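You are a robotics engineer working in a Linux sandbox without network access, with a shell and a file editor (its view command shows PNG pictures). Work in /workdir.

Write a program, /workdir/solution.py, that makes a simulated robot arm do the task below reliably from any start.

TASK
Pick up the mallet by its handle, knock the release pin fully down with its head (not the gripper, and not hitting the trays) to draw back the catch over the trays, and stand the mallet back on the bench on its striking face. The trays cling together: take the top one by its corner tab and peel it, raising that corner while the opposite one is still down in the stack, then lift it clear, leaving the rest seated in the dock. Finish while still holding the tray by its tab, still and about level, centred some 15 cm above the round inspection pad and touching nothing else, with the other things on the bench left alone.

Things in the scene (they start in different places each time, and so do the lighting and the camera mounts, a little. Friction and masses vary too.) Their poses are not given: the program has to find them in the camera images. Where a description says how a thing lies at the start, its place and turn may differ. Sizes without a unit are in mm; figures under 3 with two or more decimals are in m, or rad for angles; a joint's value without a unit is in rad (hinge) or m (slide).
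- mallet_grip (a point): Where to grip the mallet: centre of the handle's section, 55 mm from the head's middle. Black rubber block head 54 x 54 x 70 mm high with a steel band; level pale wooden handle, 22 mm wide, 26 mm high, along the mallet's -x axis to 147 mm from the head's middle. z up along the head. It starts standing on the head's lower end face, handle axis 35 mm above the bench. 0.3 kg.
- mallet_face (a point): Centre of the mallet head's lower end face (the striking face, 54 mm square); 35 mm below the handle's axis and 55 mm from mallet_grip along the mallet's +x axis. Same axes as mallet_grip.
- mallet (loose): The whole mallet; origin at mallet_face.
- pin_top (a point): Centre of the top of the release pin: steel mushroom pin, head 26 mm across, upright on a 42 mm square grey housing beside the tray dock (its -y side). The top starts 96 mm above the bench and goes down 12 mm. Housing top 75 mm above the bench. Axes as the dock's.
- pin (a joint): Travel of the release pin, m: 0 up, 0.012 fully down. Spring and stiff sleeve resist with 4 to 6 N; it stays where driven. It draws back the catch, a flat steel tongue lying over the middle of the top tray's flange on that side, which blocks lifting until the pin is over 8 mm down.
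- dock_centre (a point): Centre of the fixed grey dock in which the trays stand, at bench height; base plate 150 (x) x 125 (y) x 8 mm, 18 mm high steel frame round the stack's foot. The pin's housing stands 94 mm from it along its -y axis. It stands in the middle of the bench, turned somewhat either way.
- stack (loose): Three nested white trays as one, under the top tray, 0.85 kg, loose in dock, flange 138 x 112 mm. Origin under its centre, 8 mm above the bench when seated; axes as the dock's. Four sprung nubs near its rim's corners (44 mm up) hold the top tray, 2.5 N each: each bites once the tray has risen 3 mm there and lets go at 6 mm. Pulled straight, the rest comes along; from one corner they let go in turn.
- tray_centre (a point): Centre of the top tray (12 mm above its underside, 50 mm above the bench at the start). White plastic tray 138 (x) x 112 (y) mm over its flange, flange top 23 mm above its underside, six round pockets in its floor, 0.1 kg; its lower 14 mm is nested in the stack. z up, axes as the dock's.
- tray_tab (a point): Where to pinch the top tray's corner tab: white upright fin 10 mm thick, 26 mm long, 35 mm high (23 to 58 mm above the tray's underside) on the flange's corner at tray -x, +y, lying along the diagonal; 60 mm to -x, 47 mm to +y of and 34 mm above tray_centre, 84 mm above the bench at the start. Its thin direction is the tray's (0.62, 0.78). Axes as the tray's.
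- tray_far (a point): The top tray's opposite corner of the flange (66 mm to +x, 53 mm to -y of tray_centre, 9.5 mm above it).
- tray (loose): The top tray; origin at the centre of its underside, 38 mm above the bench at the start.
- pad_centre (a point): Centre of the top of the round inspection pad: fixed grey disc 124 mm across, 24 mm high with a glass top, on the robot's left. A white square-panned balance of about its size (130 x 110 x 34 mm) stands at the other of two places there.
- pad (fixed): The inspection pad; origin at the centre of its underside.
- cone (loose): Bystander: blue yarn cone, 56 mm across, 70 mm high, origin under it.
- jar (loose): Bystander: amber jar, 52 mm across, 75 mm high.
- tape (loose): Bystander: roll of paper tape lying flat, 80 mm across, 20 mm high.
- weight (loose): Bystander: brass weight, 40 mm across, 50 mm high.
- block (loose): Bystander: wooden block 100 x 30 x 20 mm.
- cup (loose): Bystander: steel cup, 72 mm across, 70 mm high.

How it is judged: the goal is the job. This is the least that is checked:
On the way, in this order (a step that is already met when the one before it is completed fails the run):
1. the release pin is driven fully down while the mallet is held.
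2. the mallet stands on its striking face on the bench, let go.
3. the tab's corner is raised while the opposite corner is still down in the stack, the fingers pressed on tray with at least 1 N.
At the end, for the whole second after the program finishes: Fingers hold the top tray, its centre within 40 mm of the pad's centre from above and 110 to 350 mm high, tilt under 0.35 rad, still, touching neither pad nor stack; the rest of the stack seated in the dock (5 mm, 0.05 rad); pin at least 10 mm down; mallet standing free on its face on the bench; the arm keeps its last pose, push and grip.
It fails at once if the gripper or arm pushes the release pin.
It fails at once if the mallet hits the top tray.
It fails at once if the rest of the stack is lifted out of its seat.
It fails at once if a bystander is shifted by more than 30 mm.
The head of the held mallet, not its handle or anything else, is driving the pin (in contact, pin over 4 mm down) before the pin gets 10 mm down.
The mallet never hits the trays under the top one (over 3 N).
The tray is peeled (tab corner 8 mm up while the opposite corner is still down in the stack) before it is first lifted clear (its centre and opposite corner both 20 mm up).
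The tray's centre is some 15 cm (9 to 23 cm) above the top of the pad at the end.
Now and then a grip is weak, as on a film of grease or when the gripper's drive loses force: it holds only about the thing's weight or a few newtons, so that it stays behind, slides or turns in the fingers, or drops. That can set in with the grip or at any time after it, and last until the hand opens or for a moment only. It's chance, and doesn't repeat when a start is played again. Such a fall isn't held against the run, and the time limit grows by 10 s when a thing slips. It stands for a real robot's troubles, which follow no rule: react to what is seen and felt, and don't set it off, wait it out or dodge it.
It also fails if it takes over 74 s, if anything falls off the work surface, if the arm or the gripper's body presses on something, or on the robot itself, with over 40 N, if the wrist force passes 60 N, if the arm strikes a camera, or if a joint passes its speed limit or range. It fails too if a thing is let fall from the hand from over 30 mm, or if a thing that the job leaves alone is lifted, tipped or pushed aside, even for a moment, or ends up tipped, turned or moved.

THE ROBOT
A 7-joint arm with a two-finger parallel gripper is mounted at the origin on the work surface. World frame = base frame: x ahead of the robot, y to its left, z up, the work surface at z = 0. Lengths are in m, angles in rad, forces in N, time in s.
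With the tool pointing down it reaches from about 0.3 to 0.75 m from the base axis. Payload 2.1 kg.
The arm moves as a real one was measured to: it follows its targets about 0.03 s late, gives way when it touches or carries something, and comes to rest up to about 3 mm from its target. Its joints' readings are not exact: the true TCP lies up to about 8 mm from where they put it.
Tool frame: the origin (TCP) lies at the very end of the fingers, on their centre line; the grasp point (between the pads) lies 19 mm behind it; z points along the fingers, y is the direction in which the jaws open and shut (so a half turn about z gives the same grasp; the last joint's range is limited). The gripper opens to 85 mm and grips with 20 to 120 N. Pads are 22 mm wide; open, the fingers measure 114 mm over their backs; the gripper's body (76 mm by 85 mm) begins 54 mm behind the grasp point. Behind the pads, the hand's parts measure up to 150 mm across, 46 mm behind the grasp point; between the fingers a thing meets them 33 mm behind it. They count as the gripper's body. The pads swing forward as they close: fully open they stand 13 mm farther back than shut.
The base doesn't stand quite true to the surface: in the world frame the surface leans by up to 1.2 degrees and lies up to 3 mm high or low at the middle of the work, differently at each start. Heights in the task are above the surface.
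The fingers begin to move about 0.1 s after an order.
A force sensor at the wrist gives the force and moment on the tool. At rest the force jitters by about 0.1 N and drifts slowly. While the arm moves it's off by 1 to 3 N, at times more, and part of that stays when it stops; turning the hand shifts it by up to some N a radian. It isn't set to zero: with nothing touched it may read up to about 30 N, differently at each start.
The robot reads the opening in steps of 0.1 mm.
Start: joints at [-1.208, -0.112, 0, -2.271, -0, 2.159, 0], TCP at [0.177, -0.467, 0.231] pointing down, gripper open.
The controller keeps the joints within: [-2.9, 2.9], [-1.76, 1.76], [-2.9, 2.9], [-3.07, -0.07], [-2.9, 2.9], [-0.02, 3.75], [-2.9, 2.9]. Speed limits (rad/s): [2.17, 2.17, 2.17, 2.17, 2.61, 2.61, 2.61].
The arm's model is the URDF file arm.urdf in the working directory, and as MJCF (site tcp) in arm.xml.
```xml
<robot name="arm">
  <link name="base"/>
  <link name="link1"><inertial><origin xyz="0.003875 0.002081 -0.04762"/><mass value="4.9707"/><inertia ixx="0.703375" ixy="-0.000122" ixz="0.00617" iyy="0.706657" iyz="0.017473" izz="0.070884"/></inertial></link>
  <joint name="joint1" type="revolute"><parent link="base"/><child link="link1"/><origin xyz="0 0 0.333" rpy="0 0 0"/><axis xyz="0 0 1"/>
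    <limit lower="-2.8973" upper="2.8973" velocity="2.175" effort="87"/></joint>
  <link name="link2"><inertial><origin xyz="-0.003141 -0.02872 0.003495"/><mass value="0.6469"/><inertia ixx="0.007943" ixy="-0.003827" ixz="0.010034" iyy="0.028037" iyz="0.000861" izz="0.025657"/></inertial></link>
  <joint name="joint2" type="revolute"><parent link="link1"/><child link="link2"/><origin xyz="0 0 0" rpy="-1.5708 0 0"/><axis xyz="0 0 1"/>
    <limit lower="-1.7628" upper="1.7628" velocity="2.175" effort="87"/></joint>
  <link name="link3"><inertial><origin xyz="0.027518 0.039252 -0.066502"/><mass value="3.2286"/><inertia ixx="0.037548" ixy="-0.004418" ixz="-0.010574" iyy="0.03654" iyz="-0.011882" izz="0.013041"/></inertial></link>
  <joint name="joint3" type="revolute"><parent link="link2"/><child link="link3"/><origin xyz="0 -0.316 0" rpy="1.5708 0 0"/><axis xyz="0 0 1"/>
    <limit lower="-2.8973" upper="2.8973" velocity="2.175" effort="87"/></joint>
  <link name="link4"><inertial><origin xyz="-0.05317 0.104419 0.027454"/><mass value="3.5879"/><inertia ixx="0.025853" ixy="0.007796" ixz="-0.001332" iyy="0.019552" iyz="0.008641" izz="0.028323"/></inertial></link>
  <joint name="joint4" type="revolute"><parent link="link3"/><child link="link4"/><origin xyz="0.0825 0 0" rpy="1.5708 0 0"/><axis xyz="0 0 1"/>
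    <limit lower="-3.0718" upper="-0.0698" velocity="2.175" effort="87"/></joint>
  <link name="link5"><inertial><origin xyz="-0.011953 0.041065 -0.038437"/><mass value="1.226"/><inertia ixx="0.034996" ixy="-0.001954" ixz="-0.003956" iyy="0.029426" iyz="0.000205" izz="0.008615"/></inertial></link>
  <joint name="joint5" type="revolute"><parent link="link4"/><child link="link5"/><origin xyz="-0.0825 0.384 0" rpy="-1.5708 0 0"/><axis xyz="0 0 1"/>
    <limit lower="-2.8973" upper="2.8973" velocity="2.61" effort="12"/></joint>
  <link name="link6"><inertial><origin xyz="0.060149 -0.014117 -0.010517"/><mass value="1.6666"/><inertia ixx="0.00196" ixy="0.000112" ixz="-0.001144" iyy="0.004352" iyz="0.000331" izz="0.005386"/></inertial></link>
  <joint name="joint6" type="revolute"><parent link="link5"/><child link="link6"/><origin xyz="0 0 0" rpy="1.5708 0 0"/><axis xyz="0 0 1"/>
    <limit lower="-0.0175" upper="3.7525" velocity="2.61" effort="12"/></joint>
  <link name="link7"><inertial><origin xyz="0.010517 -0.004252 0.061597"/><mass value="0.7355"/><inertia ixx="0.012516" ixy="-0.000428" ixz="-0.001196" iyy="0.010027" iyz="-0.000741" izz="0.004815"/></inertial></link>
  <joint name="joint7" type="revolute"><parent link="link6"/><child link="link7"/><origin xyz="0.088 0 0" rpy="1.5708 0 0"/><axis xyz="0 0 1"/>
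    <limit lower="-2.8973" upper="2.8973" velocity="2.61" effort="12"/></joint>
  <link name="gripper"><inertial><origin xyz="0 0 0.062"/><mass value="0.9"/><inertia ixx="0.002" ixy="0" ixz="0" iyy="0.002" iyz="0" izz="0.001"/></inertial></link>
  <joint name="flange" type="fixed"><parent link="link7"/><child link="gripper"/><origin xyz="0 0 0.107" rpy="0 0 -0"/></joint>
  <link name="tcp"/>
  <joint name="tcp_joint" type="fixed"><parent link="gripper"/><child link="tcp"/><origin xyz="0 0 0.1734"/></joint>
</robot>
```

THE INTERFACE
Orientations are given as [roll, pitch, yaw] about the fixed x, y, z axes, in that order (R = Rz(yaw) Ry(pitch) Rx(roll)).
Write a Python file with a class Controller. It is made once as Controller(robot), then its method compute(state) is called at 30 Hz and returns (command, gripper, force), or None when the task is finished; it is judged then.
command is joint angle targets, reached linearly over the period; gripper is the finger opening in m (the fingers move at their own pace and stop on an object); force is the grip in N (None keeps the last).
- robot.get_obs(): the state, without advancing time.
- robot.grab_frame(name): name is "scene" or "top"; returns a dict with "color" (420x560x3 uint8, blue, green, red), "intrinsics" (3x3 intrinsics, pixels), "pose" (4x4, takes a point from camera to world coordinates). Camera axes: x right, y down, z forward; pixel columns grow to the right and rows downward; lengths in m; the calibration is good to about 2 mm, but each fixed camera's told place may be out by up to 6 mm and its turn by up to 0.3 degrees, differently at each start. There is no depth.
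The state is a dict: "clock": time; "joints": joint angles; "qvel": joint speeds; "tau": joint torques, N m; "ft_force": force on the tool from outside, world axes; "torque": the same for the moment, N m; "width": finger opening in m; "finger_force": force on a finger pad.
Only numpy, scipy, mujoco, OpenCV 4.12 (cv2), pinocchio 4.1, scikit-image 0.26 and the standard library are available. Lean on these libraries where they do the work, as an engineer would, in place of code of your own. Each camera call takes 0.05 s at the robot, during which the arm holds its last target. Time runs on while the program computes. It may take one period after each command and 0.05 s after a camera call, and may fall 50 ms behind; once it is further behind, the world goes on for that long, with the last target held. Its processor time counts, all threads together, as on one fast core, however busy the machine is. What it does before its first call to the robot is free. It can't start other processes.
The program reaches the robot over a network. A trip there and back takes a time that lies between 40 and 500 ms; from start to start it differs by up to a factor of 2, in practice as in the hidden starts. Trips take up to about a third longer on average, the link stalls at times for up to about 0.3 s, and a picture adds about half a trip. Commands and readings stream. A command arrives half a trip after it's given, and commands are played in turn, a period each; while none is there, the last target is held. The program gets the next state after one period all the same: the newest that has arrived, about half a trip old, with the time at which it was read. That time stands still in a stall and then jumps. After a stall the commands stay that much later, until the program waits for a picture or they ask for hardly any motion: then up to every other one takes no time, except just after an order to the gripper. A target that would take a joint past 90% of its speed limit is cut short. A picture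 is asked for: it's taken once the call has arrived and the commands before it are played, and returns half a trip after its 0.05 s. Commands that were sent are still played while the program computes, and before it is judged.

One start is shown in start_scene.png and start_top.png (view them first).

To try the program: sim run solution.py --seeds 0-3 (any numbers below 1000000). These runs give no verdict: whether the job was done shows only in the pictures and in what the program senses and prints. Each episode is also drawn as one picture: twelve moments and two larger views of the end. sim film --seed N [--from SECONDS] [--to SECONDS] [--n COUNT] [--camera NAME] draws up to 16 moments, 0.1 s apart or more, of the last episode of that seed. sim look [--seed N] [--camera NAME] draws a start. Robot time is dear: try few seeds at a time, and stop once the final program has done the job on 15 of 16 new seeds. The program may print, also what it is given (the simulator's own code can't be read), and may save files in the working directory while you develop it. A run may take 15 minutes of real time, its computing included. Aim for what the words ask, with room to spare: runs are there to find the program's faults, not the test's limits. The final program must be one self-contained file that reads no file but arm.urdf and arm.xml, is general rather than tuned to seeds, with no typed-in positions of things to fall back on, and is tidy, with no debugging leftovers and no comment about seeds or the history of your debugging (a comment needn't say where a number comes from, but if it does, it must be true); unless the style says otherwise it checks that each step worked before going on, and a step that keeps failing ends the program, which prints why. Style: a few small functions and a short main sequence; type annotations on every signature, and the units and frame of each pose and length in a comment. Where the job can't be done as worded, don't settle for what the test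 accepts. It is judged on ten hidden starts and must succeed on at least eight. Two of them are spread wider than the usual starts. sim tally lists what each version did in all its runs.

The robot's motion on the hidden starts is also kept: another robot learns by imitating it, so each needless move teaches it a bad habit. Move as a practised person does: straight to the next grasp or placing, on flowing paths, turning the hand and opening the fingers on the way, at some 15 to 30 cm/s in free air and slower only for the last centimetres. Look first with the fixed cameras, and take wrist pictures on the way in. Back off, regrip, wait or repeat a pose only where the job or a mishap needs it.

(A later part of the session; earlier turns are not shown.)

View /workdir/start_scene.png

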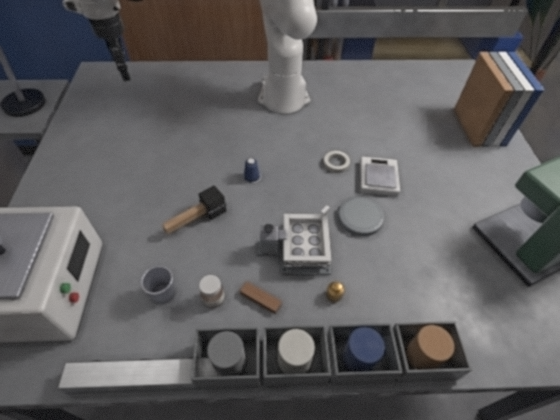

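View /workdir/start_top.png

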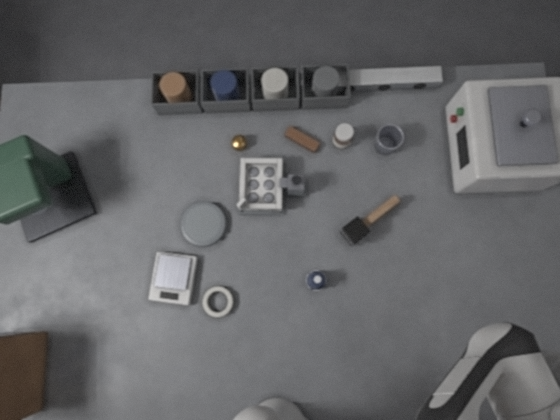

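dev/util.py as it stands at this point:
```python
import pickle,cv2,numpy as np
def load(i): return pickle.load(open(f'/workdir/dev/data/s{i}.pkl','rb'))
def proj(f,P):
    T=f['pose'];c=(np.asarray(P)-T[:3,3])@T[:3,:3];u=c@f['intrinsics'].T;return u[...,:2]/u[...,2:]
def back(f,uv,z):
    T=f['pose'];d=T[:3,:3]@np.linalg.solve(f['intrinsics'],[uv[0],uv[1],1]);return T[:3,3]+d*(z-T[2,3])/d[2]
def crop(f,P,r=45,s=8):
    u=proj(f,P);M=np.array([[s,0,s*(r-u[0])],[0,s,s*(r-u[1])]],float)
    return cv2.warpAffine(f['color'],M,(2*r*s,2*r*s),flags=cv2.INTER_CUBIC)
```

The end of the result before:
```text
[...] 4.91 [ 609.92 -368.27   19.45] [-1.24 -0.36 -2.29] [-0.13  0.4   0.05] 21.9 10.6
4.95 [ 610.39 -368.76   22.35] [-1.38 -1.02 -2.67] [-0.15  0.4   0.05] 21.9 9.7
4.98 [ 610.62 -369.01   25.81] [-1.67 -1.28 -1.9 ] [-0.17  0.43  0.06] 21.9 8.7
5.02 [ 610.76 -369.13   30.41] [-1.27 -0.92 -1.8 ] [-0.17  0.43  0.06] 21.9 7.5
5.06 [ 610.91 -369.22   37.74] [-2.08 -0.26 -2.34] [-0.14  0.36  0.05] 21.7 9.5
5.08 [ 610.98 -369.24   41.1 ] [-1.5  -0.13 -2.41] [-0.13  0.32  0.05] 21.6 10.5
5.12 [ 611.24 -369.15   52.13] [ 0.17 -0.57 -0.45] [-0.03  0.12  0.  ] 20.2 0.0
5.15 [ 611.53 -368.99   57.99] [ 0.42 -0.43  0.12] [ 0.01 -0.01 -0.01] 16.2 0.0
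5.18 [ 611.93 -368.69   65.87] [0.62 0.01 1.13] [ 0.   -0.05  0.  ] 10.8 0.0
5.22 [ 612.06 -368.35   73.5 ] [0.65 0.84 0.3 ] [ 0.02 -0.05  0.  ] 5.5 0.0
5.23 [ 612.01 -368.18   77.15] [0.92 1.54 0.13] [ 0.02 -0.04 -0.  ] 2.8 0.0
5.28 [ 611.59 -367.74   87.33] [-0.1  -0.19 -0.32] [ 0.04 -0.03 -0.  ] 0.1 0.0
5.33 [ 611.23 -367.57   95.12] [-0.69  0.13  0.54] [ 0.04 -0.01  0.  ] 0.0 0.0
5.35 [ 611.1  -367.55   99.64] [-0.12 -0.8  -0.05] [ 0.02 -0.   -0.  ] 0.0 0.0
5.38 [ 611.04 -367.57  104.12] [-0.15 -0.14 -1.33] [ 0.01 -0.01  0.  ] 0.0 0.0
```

```bash
cd /workdir/dev; python - <<'E'
from util import *
d=load(3)
cv2.imwrite('z.png',np.hstack([cv2.resize(d[c]['color'],None,fx=1.75,fy=1.75,interpolation=cv2.INTER_CUBIC) for c in('top0','scene0')]))
E
cat > p3.py <<'E'
exec(open('head.py').read()+open('vis.py').read())
from util import *
def discs(views,radius,height):
    x, y = stencil(radius + 0.008, 0.0)
    ring = np.exp(-0.5 * ((np.hypot(x, y) - radius) / 0.003) ** 2);ring/=ring.sum();bearing=np.arctan2(y,x);S=[]
    for view in views:
        plan = view.plan("light", height)
        slope = cv2.Sobel(plan, -1, 1, 0) + 1j * cv2.Sobel(plan, -1, 0, 1)
        edge = slope ** 2 / (np.abs(slope) ** 2 + 0.15 ** 2)
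        S.append(cv2.filter2D(edge.real, -1, ring * np.cos(2 * bearing))+ cv2.filter2D(edge.imag, -1, ring * np.sin(2 * bearing)))
    return S
T=[]
for i in range(24):
    d=load(i);V=[View(d['top0']),View(d['scene0'])];m=fit(mallet_model,V[:1],spot_mallet(V[0]),[0,1,5])[0];t=fit(tray_model,V[:1],spot_tray(V[0],.038),[0,1,5])[0]
    t2=fit(tray_model,V[1:],t,[0,1,5],(6,4,2.5,1.5))[0];V[1].matrix=V[1].matrix@make_pose((t2-t)[:3,3])
    X,Y=np.meshgrid(np.arange(180),np.arange(325));c=(apply(m,(-.08,0,0))[:2]-MAP_CORNER)/MAP_CELL;near=np.hypot(X-c[0],Y-c[1])<.2/MAP_CELL
    im=d['top0']['color'].copy();o=''
    for r,h,col in ((.034,.07,(0,0,255)),(.025,.075,(0,255,0))):
        S=np.minimum(*[cv2.dilate(s,np.ones((3,3))) for s in discs(V,r,h)])*near
        S=cv2.GaussianBlur(S,(0,0),1)
        for k in range(3):
            s,p=best_cell(S);cv2.circle(S,np.rint((p-MAP_CORNER)/MAP_CELL).astype(int),8,0,-1)
            q=apply(np.linalg.inv(m),(*p,0));o+=' %.2f(%4.0f %4.0f)'%(s,q[0]*1e3,q[1]*1e3)
            if s>.4:
                for u in V[0].project(circle((*p,h),r)): cv2.circle(im,np.rint(u).astype(int),0,col)
        o+=' |'
    print(i,o);T.append(im[70:330,230:500])
cv2.imwrite('z2.png',np.vstack([np.hstack(T[r*6:r*6+6]) for r in range(4)]))
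E
python p3.py
```

View /workdir/dev/z.png

View /workdir/dev/z2.png

```text
0  0.62( -30  -92) 0.36(   2   -2) 0.28(-239 -107) | 0.54( -30  -92) 0.49(   2   -2) 0.29( -86 -104) |
1  0.36(   1  -10) 0.22(  77   16) 0.20(-106  -59) | 0.48(   0   -6) 0.20(  70   64) 0.19(  79   29) |
2  0.31(   1   -9) 0.18(  66   -2) 0.15(-109   14) | 0.47(   2   -1) 0.19( -53  -42) 0.18(  50  -53) |
3  0.35(  10   -6) 0.24(-161 -124) 0.22(-143 -157) | 0.42(   7   -7) 0.26(-152 -151) 0.21(-212 -132) |
4  0.57(-214   22) 0.48( -88  -60) 0.39(  -0   -5) | 0.81( -96  -70) 0.47(-213   26) 0.42(   1   -1) |
5  0.36( -26 -186) 0.36(   4   -8) 0.22(-194 -112) | 0.38(   0   -7) 0.29( -22 -186) 0.23(-202 -112) |
6  0.54(   2   -1) 0.28( -96 -189) 0.19( -93  -62) | 0.50(   2   -1) 0.40(-105 -189) 0.18(  82   36) |
7  0.57( -35 -188) 0.42(   6   -6) 0.23(-188 -125) | 0.43(   2    3) 0.43( -31 -188) 0.24( -46   -7) |
8  0.71( -93 -182) 0.43(   1   -1) 0.25(   6 -174) | 0.50( -86 -188) 0.44(   1   -1) 0.40(  -3 -180) |
9  0.53(   7    0) 0.19( -55    5) 0.17(-113   50) | 0.46(   7    0) 0.24( -47   17) 0.18( -73  -46) |
10  0.63(-112 -127) 0.34(  -4   -8) 0.33( -13 -172) | 0.81(  -5 -162) 0.51(-108 -128) 0.48(  -3   -4) |
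11  0.68( -96 -189) 0.46(   3   -0) 0.23(  65   23) | 0.50(   3   -0) 0.50( -88 -188) 0.27(  57   14) |
12  0.64(-233  -42) 0.46(   2    1) 0.36(-115 -140) | 0.85(-115 -131) 0.56(-231  -47) 0.40(   1   -3) |
13  0.48(   8   -3) 0.21(  25  -33) 0.21( -59    6) | 0.49(  15    2) 0.29( -47    8) 0.25( -28  -58) |
14  0.72(-204  -55) 0.46( -88 -175) 0.44(   6   -7) | 0.83( -97 -174) 0.54(-202  -52) 0.47(  -1   -2) |
15  0.37(  -0   -5) 0.23(  43 -138) 0.14(  17 -158) | 0.42(  -0   -5) 0.40(  24 -152) 0.26(  47    7) |
16  0.41(   5    3) 0.26(  60   -9) 0.22( -57    4) | 0.49(   4   -1) 0.26(  53  -20) 0.22(-150 -144) |
17  0.39(  10   -2) 0.17( -52    5) 0.16( -18  -61) | 0.41(   8   -6) 0.16( -50   -0) 0.13( -11  -55) |
18  0.48(   6   -9) 0.23( -53  -63) 0.22(  10  -45) | 0.44(   6   -1) 0.32(  10  -49) 0.19( -46   -3) |
19  0.70(   4 -111) 0.43(   3    0) 0.27( -92  -63) | 0.64(   1 -116) 0.48(  -1   -1) 0.29(  58  -97) |
20  0.69(  -4  -92) 0.45(   8    4) 0.26(  41 -116) | 0.64(  -9  -89) 0.34(  46 -119) 0.34(  -1    5) |
21  0.45(   6    0) 0.25(-118 -168) 0.16(-203  -97) | 0.42(   3   -5) 0.26(-117 -184) 0.22( -50   -8) |
22  0.61( -13 -161) 0.42(   7   -2) 0.24(-157 -142) | 0.50(   7   -2) 0.44(  -9 -165) 0.22(-158 -163) |
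23  0.71( -55 -147) 0.47(   7    1) 0.25( -47  -79) | 0.52(   3   -0) 0.52( -58 -151) 0.25(-210 -136) |
```

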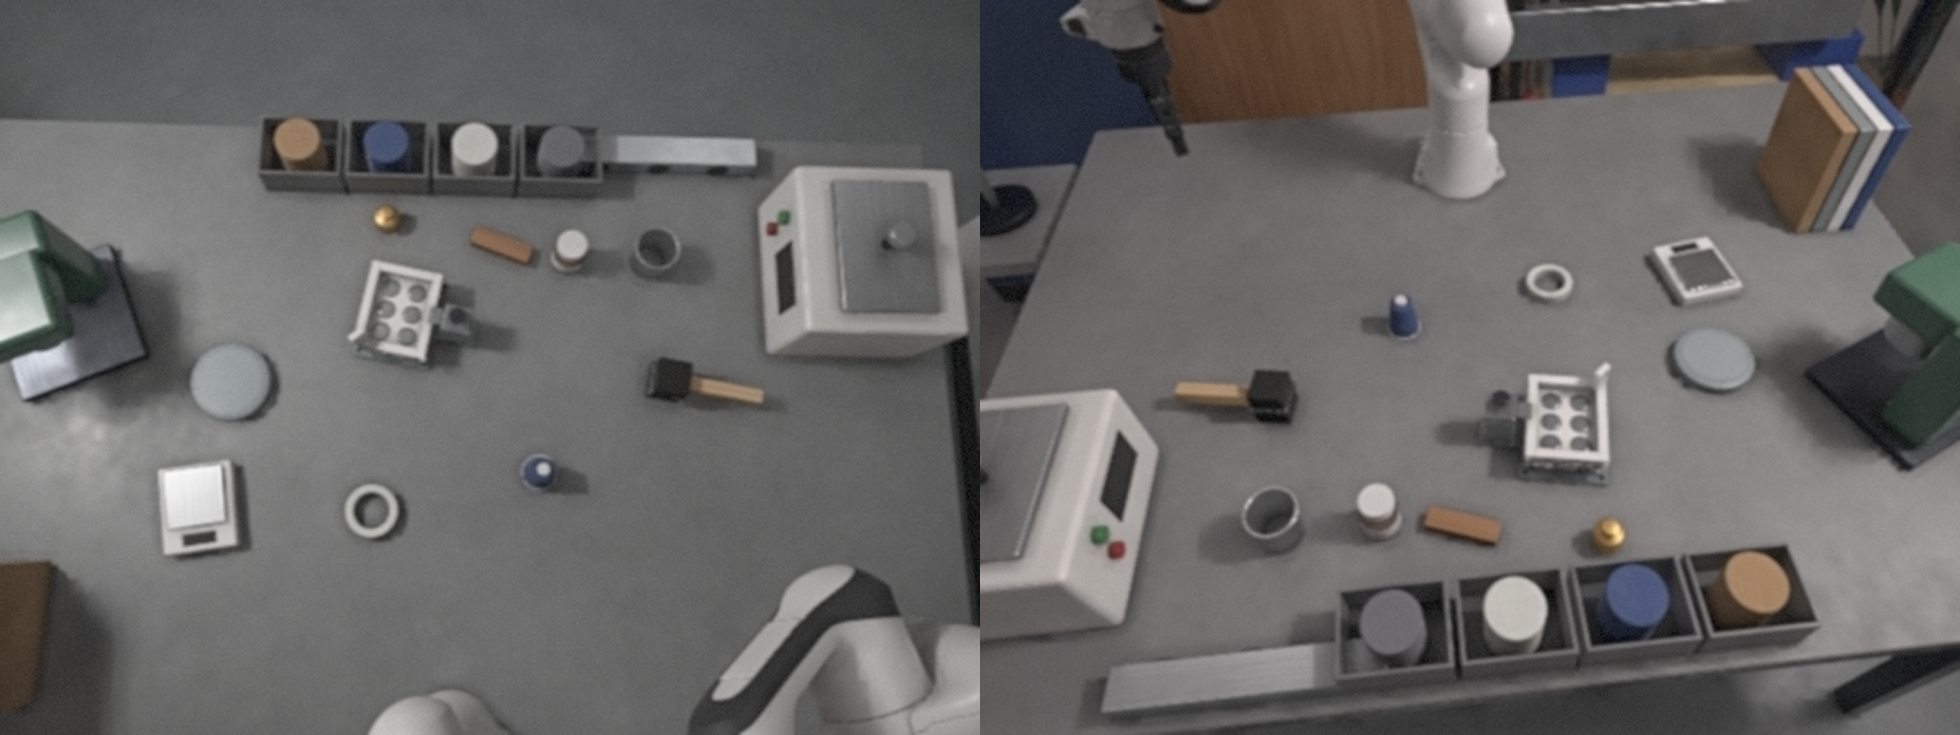

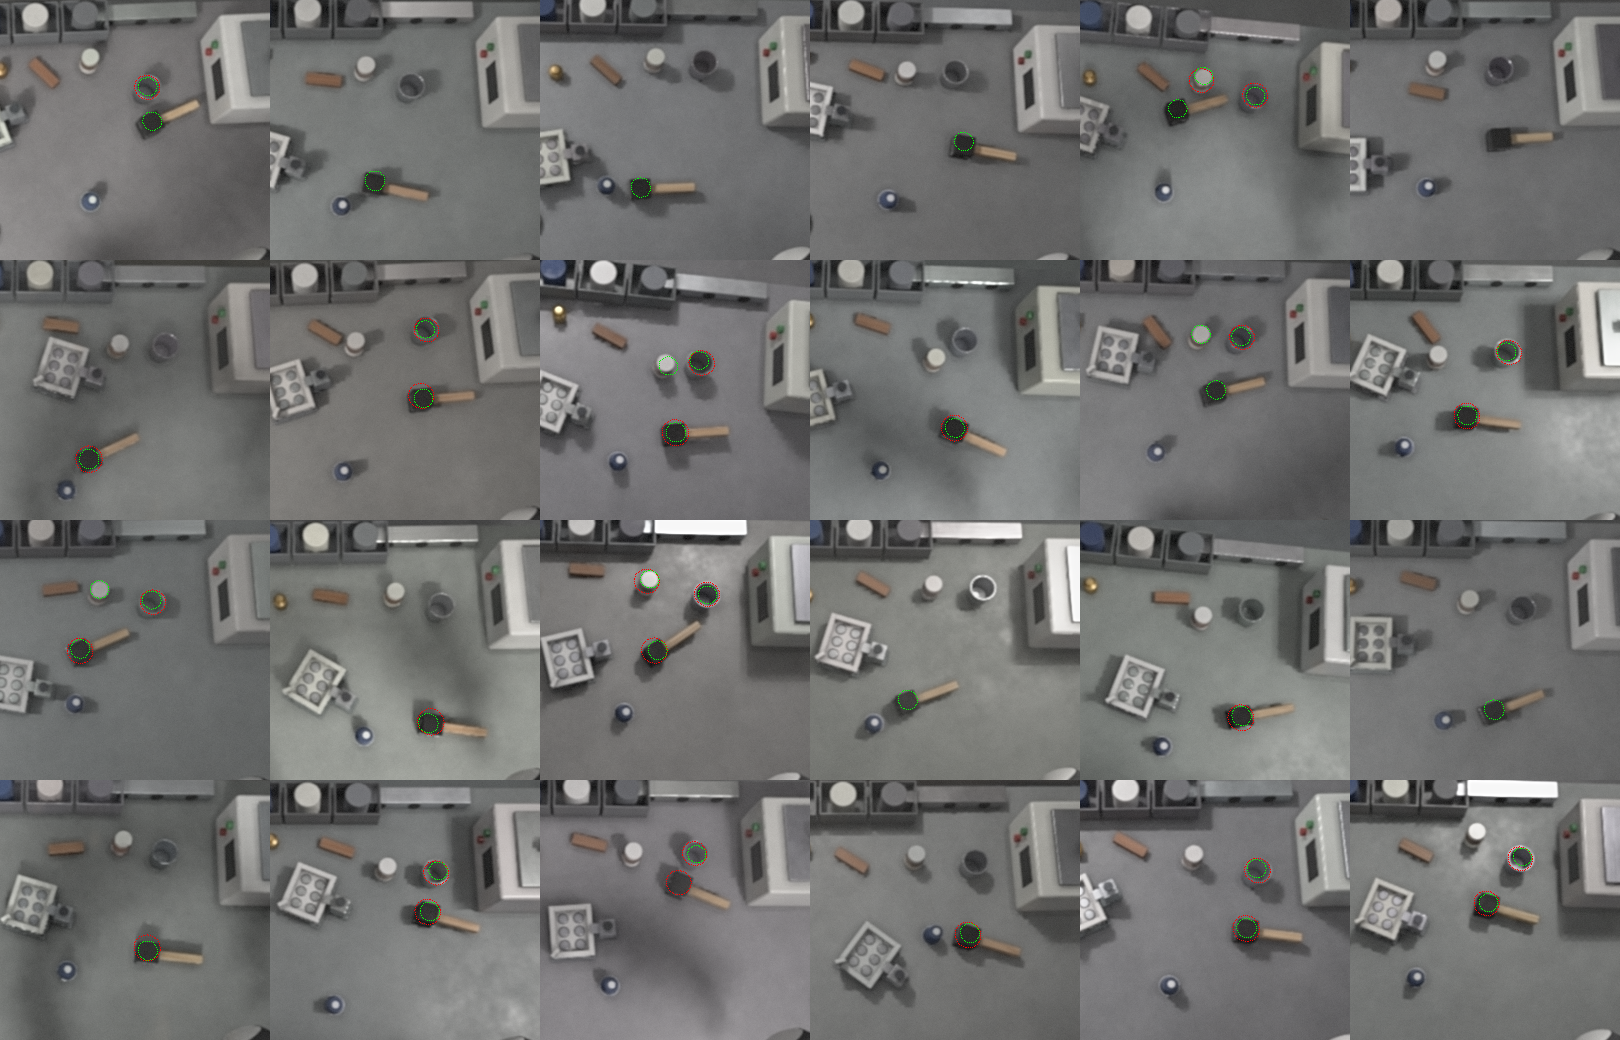

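```bash
cd /workdir/dev; python - <<'E'
from util import *
d=load(3)
P=[d[c]['intrinsics']@np.linalg.inv(d[c]['pose'])[:3] for c in('top0','scene0')]
for n,a,b in (('green low',(72,325),(1877,297)),('green top',(50,335),(1893,268)),('base',(146,356),(1808,377)),('white top',(805,313),(1115,392)),('white low',(765,350),(1160,450))):
    X=cv2.triangulatePoints(*P,np.array(a)/1.75,(np.array(b)-(980,0))/1.75).ravel();X=X[:3]/X[3];print(n,X.round(3),(proj(d['top0'],X)*1.75).round())
E
```

```text
green low [0.575 0.524 0.192] [ 73. 326.]
green top [0.554 0.537 0.224] [ 49. 335.]
base [0.575 0.498 0.012] [145. 356.]
white top [ 0.617 -0.489  0.172] [801. 314.]
white low [ 0.603 -0.494  0.006] [762. 350.]
```

```bash
cd /workdir/dev; python - <<'E'
from util import *
ims=[]
for fn in ('data/log_327432185.pkl','data/log_353150843.pkl'):
    L,fr=pickle.load(open(fn,'rb'));T=[l for l in L if l['tag']=='feel'][10]['tcp']
    for f in fr[0]:
        P=T[:3,3]+[0,0,.12];im=crop(f,P,70,5);u=proj(f,P)
        for z,col in ((.13,(0,0,255)),(.18,(0,255,0))):
            pts=np.array([(x,y,-z) for x,y in ((.04,-.04),(.1,-.04),(.1,.04),(.04,.04))])@T[:3,:3].T+T[:3,3]
            cv2.polylines(im,[((proj(f,pts)-u+70)*5).astype('i4')],True,col)
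        pts=np.array([(x,y,-.004) for x,y in ((-.011,-.025),(.011,-.025),(.011,.025),(-.011,.025))])@T[:3,:3].T+T[:3,3]
        cv2.polylines(im,[((proj(f,pts)-u+70)*5).astype('i4')],True,(255,255,0))
        ims.append(im)
cv2.imwrite('z.png',np.vstack([np.hstack(ims[:2]),np.hstack(ims[2:])]))
E
```

View /workdir/dev/z.png

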